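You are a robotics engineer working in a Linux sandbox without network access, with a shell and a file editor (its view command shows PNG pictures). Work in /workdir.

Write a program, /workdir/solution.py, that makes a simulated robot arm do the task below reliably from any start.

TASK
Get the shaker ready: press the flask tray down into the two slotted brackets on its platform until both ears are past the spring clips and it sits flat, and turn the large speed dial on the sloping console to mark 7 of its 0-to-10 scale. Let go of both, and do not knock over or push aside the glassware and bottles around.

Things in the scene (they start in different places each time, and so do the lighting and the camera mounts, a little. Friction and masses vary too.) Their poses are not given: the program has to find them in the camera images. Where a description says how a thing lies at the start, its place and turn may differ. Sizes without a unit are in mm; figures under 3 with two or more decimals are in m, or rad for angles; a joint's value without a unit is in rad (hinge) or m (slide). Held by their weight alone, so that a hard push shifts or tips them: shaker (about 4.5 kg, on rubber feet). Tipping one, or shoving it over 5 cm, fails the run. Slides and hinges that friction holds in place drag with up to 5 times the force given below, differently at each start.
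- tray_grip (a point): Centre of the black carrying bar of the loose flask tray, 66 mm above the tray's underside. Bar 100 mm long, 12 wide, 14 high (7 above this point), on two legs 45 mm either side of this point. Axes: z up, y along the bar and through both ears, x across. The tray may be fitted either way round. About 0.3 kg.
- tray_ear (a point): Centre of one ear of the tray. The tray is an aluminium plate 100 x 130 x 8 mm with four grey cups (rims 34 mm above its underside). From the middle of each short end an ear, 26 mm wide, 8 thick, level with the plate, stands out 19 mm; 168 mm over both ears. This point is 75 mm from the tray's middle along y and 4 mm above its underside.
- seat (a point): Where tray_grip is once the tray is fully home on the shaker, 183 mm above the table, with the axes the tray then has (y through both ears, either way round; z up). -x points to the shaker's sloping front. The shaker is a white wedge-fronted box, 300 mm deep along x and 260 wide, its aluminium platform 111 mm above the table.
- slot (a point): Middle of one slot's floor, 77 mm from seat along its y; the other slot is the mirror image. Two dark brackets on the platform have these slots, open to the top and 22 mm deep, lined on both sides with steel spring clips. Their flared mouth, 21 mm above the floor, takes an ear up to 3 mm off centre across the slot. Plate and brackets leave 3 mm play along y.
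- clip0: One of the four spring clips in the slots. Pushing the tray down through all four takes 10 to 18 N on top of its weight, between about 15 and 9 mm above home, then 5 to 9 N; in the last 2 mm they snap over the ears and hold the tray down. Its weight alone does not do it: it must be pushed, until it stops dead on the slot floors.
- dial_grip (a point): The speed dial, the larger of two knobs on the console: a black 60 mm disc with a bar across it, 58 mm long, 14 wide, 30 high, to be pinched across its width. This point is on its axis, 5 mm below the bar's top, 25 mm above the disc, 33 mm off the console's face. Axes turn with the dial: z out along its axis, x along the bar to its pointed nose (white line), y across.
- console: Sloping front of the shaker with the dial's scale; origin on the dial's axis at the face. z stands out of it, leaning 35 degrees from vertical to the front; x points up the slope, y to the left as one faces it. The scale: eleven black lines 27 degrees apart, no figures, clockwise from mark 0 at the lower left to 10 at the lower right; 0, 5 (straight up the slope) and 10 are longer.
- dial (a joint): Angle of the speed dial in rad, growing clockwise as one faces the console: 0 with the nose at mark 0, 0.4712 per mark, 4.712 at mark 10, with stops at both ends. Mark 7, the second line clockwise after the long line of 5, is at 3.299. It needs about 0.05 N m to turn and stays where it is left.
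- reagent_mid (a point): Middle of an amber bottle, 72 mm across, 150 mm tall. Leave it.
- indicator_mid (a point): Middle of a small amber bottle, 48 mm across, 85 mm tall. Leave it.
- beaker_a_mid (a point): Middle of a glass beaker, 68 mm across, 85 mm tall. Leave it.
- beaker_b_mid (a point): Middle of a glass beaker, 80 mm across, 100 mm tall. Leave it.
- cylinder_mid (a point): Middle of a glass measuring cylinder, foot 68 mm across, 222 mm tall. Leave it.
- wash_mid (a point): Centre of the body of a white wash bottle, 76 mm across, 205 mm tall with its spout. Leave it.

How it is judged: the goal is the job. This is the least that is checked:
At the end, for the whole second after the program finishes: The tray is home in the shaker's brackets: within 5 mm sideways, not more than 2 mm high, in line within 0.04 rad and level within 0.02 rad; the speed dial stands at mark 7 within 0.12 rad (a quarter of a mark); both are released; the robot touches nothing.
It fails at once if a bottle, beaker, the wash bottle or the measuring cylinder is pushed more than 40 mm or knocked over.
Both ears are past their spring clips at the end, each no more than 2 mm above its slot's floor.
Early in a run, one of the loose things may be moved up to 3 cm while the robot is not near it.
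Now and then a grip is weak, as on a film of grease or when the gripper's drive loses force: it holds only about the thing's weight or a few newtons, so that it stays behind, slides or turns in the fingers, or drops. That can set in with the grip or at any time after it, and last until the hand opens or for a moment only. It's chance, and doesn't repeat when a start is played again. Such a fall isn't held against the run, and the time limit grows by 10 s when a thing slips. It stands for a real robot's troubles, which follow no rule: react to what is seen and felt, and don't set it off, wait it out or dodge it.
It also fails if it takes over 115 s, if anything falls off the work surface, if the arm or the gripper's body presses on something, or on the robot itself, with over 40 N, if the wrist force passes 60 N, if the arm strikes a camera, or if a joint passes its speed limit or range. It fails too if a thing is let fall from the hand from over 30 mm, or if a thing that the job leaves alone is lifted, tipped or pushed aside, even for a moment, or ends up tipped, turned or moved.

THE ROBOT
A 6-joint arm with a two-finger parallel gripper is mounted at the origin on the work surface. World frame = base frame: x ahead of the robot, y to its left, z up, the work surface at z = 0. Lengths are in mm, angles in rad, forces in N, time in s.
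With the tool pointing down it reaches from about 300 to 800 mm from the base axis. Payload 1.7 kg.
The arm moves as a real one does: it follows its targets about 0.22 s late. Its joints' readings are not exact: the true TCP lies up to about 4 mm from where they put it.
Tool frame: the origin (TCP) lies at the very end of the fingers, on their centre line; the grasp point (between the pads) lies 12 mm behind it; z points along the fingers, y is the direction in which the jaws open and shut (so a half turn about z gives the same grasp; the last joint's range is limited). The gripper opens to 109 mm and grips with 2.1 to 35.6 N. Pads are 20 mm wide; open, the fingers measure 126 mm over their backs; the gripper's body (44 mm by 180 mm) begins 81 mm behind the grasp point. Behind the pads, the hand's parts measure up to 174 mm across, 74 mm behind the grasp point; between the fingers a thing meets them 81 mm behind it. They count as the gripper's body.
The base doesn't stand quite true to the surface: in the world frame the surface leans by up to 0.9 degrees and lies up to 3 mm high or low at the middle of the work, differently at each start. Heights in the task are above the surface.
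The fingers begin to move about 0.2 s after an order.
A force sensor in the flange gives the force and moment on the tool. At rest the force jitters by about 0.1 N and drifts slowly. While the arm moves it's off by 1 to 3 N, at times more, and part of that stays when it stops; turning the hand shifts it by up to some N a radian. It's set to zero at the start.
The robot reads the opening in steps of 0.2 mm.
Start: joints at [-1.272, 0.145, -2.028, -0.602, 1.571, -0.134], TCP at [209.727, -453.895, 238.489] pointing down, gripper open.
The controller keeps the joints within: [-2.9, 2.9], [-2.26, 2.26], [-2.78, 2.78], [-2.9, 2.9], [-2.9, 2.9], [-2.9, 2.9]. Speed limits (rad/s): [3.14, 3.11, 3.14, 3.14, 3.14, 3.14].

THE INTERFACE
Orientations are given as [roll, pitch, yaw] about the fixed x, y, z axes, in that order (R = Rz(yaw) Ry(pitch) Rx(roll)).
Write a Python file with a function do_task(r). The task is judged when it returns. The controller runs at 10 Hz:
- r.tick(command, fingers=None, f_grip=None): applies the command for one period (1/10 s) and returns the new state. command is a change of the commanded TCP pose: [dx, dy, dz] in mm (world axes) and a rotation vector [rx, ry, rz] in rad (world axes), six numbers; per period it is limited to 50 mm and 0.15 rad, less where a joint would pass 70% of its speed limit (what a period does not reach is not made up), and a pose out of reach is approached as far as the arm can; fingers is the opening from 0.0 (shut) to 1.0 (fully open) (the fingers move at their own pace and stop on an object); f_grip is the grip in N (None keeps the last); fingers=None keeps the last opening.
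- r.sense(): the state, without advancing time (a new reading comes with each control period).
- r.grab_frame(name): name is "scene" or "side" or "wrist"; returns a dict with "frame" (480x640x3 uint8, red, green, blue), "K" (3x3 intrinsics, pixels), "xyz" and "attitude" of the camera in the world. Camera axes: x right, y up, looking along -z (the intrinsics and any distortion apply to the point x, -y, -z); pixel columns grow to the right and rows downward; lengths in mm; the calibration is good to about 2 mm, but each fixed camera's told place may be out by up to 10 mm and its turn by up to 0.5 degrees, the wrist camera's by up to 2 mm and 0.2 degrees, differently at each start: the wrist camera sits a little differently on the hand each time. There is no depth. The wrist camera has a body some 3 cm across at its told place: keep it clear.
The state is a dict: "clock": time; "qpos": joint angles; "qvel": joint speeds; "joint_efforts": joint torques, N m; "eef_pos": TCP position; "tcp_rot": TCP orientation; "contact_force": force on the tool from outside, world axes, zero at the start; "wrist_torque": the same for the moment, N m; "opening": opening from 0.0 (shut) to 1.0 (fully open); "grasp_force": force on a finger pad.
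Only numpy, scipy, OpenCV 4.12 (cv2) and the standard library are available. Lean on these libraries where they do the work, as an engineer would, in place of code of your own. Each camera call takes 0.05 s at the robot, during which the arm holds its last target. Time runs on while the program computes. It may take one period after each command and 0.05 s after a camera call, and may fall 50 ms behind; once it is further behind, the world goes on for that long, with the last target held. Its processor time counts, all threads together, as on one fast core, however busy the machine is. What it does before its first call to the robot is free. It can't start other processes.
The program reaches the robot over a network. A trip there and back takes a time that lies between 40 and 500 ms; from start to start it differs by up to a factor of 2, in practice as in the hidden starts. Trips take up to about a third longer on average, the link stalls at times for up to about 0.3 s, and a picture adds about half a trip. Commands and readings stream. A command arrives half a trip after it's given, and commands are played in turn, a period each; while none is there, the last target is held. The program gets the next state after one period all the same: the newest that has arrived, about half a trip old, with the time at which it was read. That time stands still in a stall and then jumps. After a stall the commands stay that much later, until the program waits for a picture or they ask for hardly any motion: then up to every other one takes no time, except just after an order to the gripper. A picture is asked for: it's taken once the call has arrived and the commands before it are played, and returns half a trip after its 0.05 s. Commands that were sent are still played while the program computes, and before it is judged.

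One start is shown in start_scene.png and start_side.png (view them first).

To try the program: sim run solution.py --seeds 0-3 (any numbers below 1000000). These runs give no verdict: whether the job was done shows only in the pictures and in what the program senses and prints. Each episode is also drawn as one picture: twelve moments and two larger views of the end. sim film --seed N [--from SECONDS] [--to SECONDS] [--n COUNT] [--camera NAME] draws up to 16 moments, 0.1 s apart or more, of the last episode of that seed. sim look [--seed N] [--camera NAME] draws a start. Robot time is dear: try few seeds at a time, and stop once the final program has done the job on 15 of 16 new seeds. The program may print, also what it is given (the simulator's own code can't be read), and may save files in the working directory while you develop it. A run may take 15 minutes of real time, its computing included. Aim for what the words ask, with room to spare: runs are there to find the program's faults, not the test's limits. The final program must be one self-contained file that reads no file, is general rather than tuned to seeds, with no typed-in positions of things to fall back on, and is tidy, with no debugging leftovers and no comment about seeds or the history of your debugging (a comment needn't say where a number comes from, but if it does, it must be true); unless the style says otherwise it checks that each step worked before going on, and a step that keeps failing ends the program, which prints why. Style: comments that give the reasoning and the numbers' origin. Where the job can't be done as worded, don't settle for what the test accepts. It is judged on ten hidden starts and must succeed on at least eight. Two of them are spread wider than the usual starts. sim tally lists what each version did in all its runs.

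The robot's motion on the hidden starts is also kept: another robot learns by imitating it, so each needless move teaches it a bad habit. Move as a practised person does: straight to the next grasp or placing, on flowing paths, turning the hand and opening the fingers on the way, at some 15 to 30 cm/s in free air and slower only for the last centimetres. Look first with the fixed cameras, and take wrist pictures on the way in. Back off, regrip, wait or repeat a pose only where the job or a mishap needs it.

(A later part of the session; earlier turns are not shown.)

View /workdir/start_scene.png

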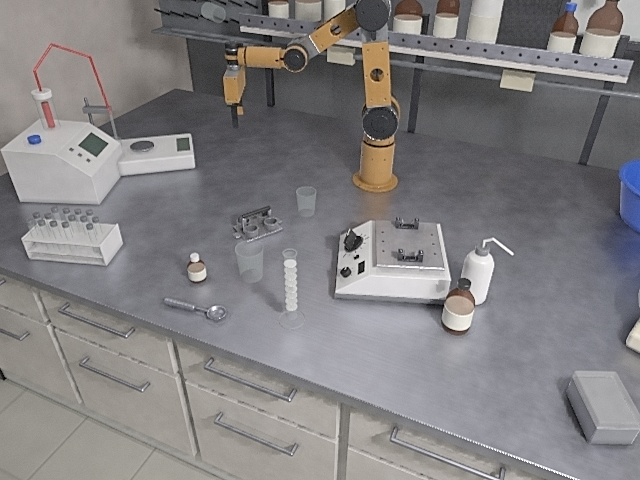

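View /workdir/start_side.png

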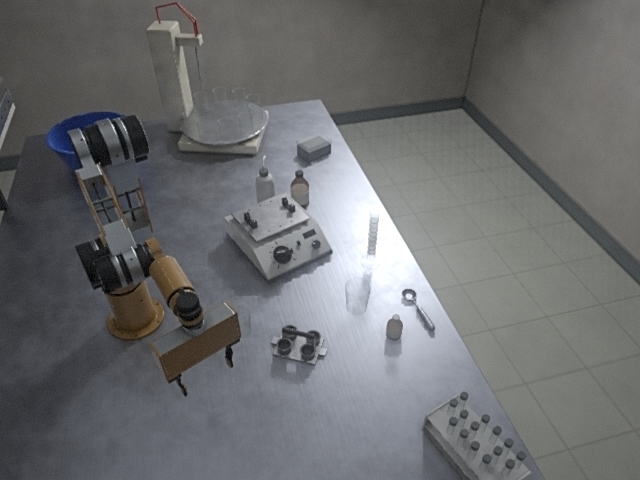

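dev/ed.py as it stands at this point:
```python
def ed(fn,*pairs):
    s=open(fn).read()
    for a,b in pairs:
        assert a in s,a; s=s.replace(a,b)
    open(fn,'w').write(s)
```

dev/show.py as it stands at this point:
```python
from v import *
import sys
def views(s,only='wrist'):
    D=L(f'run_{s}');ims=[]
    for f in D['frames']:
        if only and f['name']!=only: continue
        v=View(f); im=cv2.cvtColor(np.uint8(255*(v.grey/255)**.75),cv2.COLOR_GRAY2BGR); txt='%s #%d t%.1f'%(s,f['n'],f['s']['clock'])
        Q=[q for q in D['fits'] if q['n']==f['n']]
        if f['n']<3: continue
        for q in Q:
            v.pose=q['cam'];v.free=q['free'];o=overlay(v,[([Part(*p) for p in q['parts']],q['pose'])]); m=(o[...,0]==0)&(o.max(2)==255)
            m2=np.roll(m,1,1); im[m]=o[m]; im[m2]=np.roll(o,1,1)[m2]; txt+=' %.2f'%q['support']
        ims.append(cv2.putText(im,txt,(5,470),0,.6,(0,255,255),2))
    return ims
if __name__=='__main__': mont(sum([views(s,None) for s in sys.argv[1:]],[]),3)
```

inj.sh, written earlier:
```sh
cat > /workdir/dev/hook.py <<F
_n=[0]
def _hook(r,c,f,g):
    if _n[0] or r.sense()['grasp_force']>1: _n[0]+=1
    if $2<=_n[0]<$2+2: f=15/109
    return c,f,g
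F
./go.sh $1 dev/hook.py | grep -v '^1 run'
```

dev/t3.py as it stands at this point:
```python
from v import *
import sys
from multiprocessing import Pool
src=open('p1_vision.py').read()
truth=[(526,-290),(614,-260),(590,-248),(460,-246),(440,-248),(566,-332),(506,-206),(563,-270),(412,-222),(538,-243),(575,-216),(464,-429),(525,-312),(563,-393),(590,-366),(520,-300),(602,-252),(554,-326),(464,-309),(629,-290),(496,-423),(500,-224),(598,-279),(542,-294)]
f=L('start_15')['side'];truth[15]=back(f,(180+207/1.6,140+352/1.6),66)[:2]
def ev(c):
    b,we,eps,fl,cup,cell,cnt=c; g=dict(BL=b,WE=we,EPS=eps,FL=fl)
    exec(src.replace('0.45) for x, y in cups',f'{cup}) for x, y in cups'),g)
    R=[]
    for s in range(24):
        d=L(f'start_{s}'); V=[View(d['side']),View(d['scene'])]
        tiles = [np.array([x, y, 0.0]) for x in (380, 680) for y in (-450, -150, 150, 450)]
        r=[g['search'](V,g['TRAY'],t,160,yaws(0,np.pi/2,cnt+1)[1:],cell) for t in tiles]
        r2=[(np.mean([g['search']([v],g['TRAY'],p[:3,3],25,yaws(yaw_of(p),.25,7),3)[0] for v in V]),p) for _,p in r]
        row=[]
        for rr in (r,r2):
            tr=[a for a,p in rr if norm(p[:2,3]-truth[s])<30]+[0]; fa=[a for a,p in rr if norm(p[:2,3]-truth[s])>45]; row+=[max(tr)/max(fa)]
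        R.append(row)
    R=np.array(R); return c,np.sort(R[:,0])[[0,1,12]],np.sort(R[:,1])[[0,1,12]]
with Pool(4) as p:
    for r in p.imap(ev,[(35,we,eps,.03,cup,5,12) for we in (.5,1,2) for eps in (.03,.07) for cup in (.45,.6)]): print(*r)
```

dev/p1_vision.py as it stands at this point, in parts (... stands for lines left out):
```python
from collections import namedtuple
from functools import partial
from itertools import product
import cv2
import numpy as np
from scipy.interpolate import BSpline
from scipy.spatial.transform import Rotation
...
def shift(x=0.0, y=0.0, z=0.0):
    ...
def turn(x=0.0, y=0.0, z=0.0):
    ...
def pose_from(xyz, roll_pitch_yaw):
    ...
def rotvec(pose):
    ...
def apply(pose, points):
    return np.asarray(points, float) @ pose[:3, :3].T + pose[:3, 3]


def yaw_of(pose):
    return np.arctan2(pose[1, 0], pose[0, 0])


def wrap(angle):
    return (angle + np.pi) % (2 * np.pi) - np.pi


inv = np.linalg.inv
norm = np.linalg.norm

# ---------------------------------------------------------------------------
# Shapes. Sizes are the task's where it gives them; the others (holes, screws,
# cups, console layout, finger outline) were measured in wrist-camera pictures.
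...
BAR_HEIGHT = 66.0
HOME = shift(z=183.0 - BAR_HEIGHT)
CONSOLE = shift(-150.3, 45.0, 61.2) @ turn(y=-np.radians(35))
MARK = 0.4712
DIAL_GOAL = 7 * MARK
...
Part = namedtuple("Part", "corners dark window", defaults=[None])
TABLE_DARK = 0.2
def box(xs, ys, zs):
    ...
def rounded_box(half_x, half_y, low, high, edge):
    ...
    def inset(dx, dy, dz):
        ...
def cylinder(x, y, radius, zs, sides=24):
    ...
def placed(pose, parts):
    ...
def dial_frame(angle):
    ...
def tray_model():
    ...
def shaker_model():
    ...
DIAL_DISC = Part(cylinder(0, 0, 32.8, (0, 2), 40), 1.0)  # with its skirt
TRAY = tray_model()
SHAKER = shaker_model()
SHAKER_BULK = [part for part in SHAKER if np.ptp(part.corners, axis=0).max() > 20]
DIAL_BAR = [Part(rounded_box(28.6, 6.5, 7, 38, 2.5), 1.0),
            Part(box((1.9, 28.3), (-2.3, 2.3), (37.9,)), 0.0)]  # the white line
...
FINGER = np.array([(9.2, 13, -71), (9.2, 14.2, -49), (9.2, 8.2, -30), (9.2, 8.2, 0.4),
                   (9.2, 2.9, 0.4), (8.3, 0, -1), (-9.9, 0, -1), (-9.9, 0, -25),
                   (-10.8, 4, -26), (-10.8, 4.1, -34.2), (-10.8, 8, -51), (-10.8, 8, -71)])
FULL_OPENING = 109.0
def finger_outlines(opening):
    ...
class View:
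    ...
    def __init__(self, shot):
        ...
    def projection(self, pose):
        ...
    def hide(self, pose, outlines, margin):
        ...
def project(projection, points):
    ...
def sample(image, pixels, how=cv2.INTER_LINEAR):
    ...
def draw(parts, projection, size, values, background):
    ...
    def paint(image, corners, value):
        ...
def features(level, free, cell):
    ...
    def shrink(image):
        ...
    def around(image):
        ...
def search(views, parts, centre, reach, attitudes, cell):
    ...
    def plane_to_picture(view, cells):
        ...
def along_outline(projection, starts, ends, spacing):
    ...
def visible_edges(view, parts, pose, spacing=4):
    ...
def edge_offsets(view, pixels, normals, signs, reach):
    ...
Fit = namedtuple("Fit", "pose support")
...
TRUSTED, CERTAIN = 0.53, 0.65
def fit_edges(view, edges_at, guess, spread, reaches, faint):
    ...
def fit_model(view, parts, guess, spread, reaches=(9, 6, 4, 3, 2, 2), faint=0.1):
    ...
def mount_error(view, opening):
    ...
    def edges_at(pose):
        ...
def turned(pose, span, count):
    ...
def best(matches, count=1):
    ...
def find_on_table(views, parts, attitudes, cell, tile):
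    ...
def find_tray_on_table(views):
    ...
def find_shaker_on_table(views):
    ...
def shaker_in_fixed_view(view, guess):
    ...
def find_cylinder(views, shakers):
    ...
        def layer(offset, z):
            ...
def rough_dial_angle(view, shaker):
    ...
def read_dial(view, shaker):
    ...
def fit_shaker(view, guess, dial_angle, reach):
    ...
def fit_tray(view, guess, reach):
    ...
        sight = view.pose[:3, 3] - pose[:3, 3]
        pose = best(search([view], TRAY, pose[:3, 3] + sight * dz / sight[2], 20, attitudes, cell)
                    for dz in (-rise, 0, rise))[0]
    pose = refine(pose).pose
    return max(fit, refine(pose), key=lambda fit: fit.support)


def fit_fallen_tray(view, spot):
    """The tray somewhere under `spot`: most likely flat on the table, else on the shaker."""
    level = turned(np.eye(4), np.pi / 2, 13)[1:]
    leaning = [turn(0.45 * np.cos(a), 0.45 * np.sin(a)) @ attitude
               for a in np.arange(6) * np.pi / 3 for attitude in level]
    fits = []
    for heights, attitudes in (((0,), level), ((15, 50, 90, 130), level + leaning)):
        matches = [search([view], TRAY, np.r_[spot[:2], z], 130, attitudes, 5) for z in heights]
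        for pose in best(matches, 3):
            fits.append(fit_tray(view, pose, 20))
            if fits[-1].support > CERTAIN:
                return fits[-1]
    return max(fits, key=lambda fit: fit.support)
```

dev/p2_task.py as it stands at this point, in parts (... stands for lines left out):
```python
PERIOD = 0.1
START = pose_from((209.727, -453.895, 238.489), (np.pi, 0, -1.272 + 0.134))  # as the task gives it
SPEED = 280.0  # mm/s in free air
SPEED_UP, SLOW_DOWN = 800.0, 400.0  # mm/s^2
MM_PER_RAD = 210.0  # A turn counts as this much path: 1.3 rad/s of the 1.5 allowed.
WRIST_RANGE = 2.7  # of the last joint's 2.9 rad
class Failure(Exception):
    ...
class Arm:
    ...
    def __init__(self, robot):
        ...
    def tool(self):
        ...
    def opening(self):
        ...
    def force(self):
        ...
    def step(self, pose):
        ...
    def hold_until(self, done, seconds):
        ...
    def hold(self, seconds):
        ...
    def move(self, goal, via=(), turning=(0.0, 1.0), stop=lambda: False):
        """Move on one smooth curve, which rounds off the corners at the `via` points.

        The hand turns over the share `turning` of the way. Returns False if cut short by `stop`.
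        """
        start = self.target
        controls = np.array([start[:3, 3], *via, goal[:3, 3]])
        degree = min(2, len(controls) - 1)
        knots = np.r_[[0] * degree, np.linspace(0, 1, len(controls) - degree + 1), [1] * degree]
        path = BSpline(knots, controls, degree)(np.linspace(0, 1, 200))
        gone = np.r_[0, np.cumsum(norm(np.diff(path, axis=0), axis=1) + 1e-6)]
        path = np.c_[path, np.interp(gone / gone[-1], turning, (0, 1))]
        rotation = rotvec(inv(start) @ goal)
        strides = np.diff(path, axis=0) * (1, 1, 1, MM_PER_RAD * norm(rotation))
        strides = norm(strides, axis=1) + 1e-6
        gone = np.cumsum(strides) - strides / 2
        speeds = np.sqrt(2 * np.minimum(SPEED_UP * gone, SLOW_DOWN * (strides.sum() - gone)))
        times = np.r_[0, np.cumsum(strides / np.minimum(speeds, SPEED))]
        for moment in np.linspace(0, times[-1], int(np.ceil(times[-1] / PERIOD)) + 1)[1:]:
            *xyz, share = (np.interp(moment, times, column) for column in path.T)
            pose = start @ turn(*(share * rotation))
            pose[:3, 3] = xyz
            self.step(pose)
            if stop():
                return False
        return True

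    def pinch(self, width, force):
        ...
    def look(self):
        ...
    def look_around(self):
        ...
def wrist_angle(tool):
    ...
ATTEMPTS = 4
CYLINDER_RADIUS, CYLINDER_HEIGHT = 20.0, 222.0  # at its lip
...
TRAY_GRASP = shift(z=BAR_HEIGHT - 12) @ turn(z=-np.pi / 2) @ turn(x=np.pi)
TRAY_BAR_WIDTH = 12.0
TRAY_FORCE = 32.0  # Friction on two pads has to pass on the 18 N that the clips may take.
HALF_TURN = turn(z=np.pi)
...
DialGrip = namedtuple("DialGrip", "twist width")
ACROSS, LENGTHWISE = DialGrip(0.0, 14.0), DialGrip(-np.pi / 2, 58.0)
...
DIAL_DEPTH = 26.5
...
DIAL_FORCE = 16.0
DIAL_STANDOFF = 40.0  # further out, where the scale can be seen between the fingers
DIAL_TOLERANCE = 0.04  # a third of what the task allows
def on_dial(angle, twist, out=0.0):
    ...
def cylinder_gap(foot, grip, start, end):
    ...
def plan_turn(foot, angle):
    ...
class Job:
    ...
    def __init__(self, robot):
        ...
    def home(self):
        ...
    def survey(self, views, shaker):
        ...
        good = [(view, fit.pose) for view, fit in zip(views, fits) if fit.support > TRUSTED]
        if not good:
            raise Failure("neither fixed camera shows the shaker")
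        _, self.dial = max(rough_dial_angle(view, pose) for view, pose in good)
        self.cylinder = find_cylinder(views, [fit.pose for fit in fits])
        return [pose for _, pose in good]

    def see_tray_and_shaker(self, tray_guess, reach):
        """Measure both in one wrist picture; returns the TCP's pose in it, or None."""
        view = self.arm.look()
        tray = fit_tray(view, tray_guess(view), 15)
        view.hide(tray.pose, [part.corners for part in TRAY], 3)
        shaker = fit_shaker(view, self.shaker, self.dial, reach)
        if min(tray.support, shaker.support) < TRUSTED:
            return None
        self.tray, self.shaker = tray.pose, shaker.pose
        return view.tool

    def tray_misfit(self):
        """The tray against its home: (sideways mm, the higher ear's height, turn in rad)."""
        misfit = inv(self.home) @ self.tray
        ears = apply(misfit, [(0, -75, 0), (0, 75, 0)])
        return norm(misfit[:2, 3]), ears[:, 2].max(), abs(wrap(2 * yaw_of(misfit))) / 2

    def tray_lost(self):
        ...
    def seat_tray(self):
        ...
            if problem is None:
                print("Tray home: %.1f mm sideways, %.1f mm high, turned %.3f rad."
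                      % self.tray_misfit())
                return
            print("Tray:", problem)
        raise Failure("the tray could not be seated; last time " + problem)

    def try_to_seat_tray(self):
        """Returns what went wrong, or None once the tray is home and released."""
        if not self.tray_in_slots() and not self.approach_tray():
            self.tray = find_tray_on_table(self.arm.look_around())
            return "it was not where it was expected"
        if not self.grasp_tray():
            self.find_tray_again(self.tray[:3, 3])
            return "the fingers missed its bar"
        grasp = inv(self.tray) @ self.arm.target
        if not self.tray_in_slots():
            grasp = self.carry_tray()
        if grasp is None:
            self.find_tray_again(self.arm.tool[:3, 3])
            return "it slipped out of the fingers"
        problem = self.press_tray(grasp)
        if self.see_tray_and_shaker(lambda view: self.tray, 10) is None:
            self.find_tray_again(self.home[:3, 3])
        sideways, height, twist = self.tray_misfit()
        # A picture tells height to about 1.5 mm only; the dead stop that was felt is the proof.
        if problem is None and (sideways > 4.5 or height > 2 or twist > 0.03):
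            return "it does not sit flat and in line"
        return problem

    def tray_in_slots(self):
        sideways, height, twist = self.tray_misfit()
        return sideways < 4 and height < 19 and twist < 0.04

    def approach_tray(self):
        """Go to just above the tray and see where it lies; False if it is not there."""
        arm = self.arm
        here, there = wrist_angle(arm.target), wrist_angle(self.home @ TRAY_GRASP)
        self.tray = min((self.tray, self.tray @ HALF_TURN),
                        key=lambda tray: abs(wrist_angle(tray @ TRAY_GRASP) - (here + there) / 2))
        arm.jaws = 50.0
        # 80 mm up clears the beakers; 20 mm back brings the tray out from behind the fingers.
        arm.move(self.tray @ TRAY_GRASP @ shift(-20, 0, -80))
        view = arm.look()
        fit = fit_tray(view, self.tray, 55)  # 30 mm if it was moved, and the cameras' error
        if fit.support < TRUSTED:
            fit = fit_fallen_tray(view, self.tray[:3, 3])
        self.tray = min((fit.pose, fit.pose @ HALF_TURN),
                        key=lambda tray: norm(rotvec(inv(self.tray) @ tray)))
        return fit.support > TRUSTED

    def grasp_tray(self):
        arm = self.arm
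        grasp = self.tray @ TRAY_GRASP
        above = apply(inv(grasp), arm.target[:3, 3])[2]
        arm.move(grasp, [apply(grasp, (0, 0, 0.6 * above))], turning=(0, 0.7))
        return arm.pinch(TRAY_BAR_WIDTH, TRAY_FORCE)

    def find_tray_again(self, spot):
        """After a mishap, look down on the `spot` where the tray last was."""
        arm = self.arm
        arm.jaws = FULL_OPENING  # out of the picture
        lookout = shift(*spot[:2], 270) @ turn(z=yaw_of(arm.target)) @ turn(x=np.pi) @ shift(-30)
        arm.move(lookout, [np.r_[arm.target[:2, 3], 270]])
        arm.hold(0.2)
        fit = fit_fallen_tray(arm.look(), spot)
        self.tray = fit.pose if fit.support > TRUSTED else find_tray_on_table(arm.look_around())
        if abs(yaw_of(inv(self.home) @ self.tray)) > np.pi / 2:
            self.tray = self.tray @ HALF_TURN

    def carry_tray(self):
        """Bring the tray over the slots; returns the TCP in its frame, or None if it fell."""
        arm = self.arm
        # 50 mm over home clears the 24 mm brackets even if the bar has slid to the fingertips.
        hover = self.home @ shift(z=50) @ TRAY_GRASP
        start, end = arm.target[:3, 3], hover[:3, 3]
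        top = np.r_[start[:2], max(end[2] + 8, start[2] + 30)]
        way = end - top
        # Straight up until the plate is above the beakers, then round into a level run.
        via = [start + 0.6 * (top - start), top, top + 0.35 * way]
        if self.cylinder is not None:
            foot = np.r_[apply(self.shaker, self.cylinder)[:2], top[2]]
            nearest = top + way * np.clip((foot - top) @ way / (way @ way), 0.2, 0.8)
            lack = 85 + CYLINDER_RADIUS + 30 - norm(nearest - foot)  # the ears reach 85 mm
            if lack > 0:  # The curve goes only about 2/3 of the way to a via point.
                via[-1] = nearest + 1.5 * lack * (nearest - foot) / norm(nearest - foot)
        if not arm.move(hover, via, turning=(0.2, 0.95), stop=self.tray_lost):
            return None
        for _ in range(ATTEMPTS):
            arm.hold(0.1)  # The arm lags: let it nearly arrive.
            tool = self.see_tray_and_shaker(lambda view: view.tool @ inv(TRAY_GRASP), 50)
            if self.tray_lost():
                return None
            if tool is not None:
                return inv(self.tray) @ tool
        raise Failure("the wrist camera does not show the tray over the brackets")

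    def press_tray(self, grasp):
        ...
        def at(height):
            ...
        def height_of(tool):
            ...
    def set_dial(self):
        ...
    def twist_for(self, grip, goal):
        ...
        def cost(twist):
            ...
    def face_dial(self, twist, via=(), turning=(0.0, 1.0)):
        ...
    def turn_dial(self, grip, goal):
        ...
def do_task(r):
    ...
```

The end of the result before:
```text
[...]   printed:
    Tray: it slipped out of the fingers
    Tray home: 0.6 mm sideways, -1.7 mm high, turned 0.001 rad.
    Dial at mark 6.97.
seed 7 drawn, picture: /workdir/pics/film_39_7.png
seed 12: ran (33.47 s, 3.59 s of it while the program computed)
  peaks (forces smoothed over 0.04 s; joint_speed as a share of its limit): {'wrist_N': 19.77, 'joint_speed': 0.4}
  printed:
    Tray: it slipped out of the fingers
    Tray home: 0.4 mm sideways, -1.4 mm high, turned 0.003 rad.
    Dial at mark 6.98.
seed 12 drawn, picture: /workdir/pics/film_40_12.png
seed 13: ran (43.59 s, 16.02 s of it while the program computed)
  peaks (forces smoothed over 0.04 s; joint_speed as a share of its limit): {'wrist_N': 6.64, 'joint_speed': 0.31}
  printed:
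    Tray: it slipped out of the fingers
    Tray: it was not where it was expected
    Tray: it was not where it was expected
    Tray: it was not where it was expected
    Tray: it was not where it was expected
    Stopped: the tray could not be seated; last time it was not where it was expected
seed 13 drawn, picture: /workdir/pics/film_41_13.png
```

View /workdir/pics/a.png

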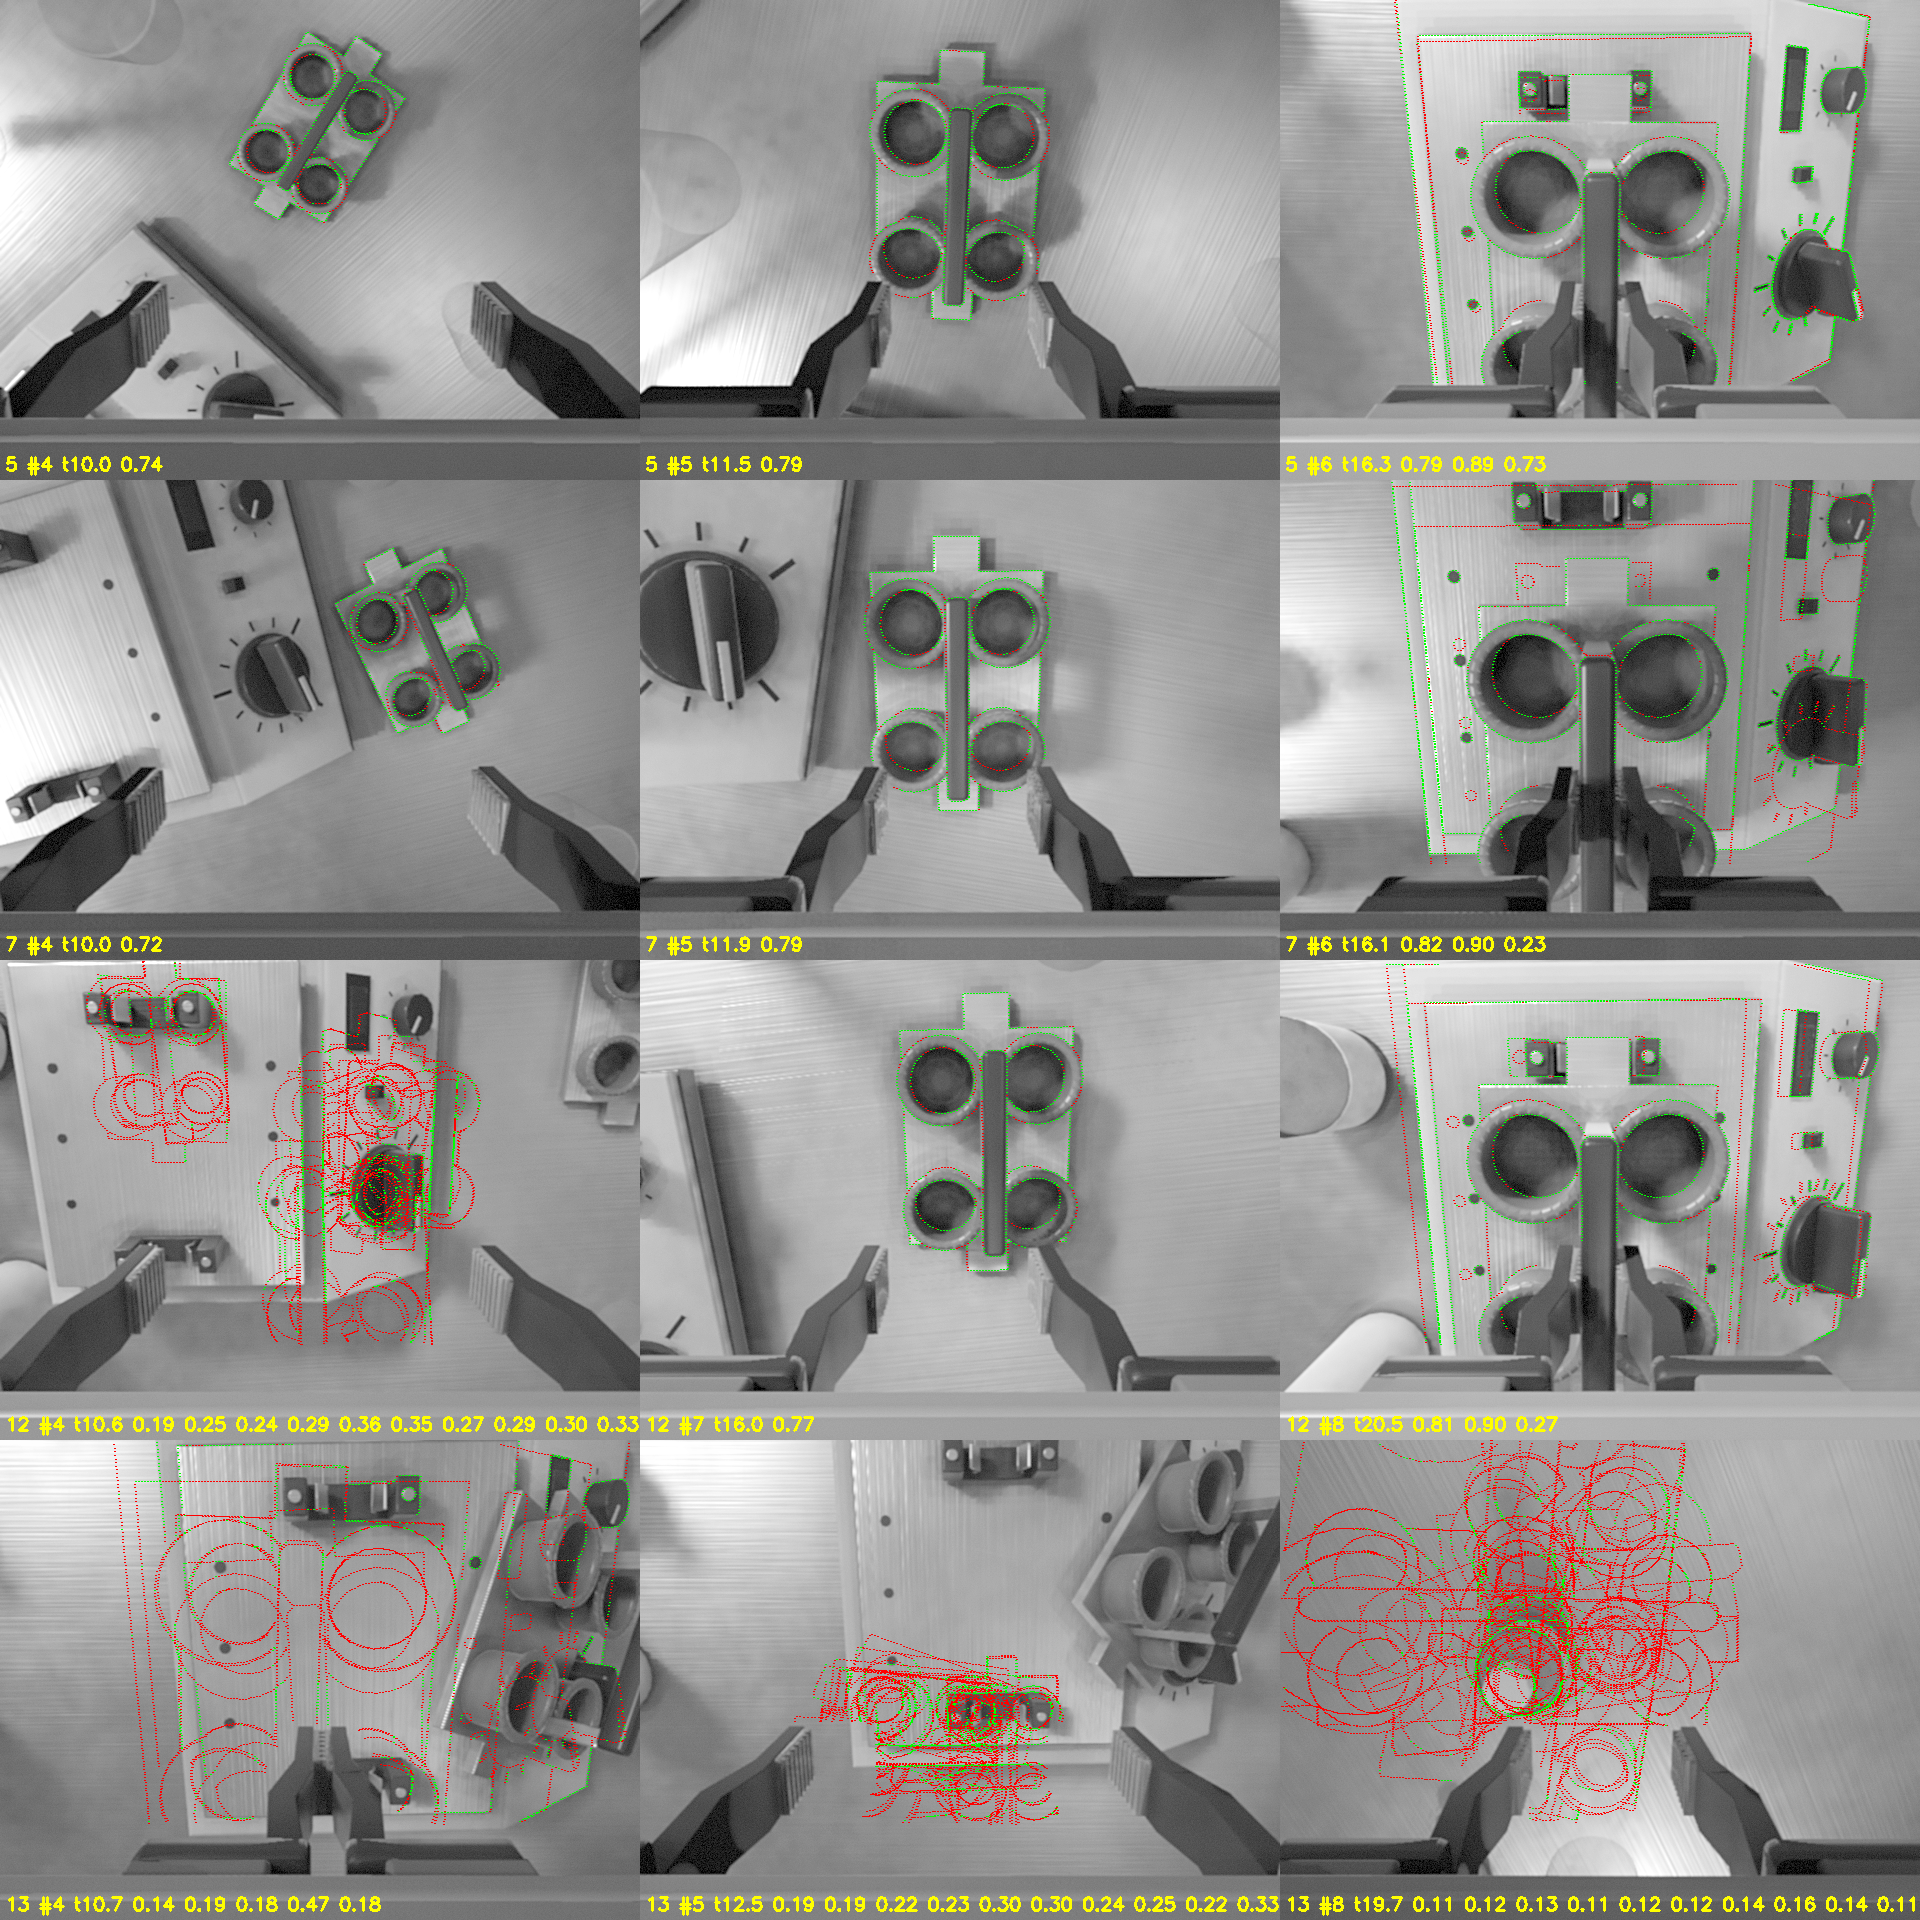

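```bash
cd /workdir/dev; python3 - <<'E'
from ed import ed
s=open('p1_vision.py').read()
s=s[:s.index('def fit_fallen_tray')]+'''def fit_fallen_tray(view, spots):
    """The tray near one of the `spots`: flat on the table, or else leaning on the shaker."""
    level = turned(np.eye(4), np.pi / 2, 13)[1:]
    leaning = [turn(0.5 * np.cos(a), 0.5 * np.sin(a)) @ attitude
               for a in np.arange(6) * np.pi / 3 for attitude in level]
    fits = []
    for heights, attitudes, count in (((0,), level, 1), ((15, 55, 95, 130), level + leaning, 4)):
        matches = [search([view], TRAY, np.r_[spot[:2], z], 100, attitudes, 5)
                   for spot in spots for z in heights]
        for pose in best(matches, count):
            fits.append(fit_tray(view, pose, 20))
            if fits[-1].support > CERTAIN:
                return fits[-1]
    return max(fits, key=lambda fit: fit.support)
'''
open('p1_vision.py','w').write(s)
s=open('p2_task.py').read()
a=s.index('    def try_to_seat_tray');b=s.index('    def carry_tray')
s=s[:a]+'''    def try_to_seat_tray(self):
        """Returns what went wrong, or None once the tray is home and released."""
        at_bar = norm((self.tray @ TRAY_GRASP - self.arm.target)[:3, 3]) < 25
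        if not at_bar and not self.approach_tray():
            self.find_tray_again(self.tray[:3, 3])
            return "it was not where it was expected"
        if not self.grasp_tray():
            self.find_tray_again(self.tray[:3, 3])
            return "the fingers missed its bar"
        grasp = TRAY_GRASP if self.tray_in_slots() else self.carry_tray()
        if grasp is None:
            self.find_tray_again(self.arm.tool[:3, 3])
            return "it slipped out of the fingers"
        problem = self.press_tray(grasp)
        if not self.see_tray_and_shaker(self.arm.look(), self.tray, 10):
            self.find_tray_again(self.home[:3, 3])
        sideways, height, twist = self.tray_misfit()
        # A picture tells height only to about 2 mm; the proof is the dead stop that was felt.
        if problem is None and (sideways > 4 or height > 2 or twist > 0.03):
            return "it does not sit flat and in line"
        return problem

    def tray_in_slots(self):
        sideways, height, twist = self.tray_misfit()
        return sideways < 4 and height < 17 and twist < 0.04

    def approach_tray(self):
        """Go to just above the tray and see where it lies; False if it is not there."""
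        arm = self.arm
        here, there = wrist_angle(arm.target), wrist_angle(self.home @ TRAY_GRASP)
        guess = min((self.tray, self.tray @ HALF_TURN),
                    key=lambda tray: abs(wrist_angle(tray @ TRAY_GRASP) - (here + there) / 2))
        arm.jaws = 50.0
        # 80 mm up clears the beakers; 20 mm back brings the tray out from behind the fingers.
        arm.move(guess @ TRAY_GRASP @ shift(-20, 0, -80))
        fit = fit_tray(arm.look(), guess, 55)  # 30 mm if it was moved, and the cameras' error
        if fit.support > TRUSTED:
            self.tray = fit.pose
        return fit.support > TRUSTED

    def grasp_tray(self):
        arm = self.arm
        grasp = self.tray @ TRAY_GRASP
        above = apply(inv(grasp), arm.target[:3, 3])[2]
        arm.move(grasp, [apply(grasp, (0, 0, 0.6 * above))], turning=(0, 0.7))
        return arm.pinch(TRAY_BAR_WIDTH, TRAY_FORCE)

    def lookouts(self, spot):
        """Where to look for a tray lost at `spot`, likeliest first: (place, TCP height)."""
        x, y, _ = apply(inv(self.shaker), spot)
        if x < -250:  # clear of the shaker's front
            yield spot, 230
        # What falls on the shaker stays there or slides down its console.
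        yield apply(self.shaker, (-130, np.clip(y, -80, 80), 0)), 330
        place = find_tray_on_table(self.arm.look_around())[:3, 3]
        yield place * np.clip(norm(place), 350, 720) / norm(place), 280

    def find_tray_again(self, spot):
        """After a mishap, search from above all the glassware."""
        arm = self.arm
        arm.jaws = 80.0  # out of the picture's middle
        if not self.tray_lost():
            arm.hold(0.3)  # Let go of whatever is between the fingers before rising.
        for place, height in self.lookouts(spot):
            down = turn(z=yaw_of(arm.target)) @ turn(x=np.pi)
            rise = np.r_[arm.target[:2, 3], max(height, arm.target[2, 3])]
            arm.move(shift(*place[:2], height) @ down @ shift(-20), [rise], turning=(0.3, 1))
            arm.hold(0.2)
            spots = [place + along * self.shaker[:3, 0] for along in (-130, 0, 130)]
            fit = fit_fallen_tray(arm.look(), spots)
            if fit.support > TRUSTED:
                if fit.pose[2, 2] < np.cos(0.9):  # The gripper's body would meet the table.
                    raise Failure("the tray lies too steeply for its bar to be gripped")
                self.tray = fit.pose
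                return
        raise Failure("the tray is nowhere to be seen the right way up")

'''+s[b:]
open('p2_task.py','w').write(s)
ed('p2_task.py',('''    def see_tray_and_shaker(self, tray_guess, reach):
        """Measure both in one wrist picture; returns the TCP's pose in it, or None."""
        view = self.arm.look()
        tray = fit_tray(view, tray_guess(view), 15)''','''    def see_tray_and_shaker(self, view, tray_guess, reach):
        """Measure both in one wrist picture; False if either is not seen."""
        tray = fit_tray(view, tray_guess, 15)'''),
("""            return None
        self.tray, self.shaker = tray.pose, shaker.pose
        return view.tool""","""            return False
        self.tray, self.shaker = tray.pose, shaker.pose
        return True"""),
("""            tool = self.see_tray_and_shaker(lambda view: view.tool @ inv(TRAY_GRASP), 50)
            if self.tray_lost():
                return None
            if tool is not None:
                return inv(self.tray) @ tool""","""            view = arm.look()
            if self.tray_lost():
                return None
            if self.see_tray_and_shaker(view, view.tool @ inv(TRAY_GRASP), 55):
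                return inv(self.tray) @ view.tool"""),
("        if not arm.move(hover, via, turning=(0.2, 0.95), stop=self.tray_lost):","        clear = 0.65 * norm(top - start) / (norm(top - start) + norm(way))\n        if not arm.move(hover, via, turning=(clear, 0.92), stop=self.tray_lost):"),
("abs(wrap(2 * yaw_of(misfit))) / 2","abs(yaw_of(misfit))"))
ed('p1_vision.py',('''def wrap(angle):
    return (angle + np.pi) % (2 * np.pi) - np.pi


''',''))
E
bash inj.sh 13 30; bash inj.sh 14 35; bash inj.sh 15 23;  python3 - <<'E'
from show import *
mont(sum([(views(s)[1:]+[np.zeros((480,640,3),np.uint8)]*4)[:4] for s in (13,14,15)],[]),4)
E
```

View /workdir/pics/a.png

```text
seed 13: ran (34.81 s, 4.3 s of it while the program computed)
  peaks (forces smoothed over 0.04 s; joint_speed as a share of its limit): {'wrist_N': 25.6, 'joint_speed': 0.4}
  printed:
    Tray: it slipped out of the fingers
    Tray home: 1.5 mm sideways, -1.3 mm high, turned 0.003 rad.
    Dial at mark 6.98.
seed 13 drawn, picture: /workdir/pics/film_42_13.png
seed 14: ran (35.02 s, 4.83 s of it while the program computed)
  peaks (forces smoothed over 0.04 s; joint_speed as a share of its limit): {'wrist_N': 26.83, 'joint_speed': 0.4}
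  printed:
    Tray: it slipped out of the fingers
    Tray home: 1.0 mm sideways, -1.3 mm high, turned 0.005 rad.
    Dial at mark 6.97.
seed 14 drawn, picture: /workdir/pics/film_43_14.png
seed 15: ran (23.57 s, 8.49 s of it while the program computed)
  peaks (forces smoothed over 0.04 s; joint_speed as a share of its limit): {'wrist_N': 3.57, 'joint_speed': 0.26}
  printed:
    Stopped: the tray is nowhere to be seen the right way up
seed 15 drawn, picture: /workdir/pics/film_44_15.png
```

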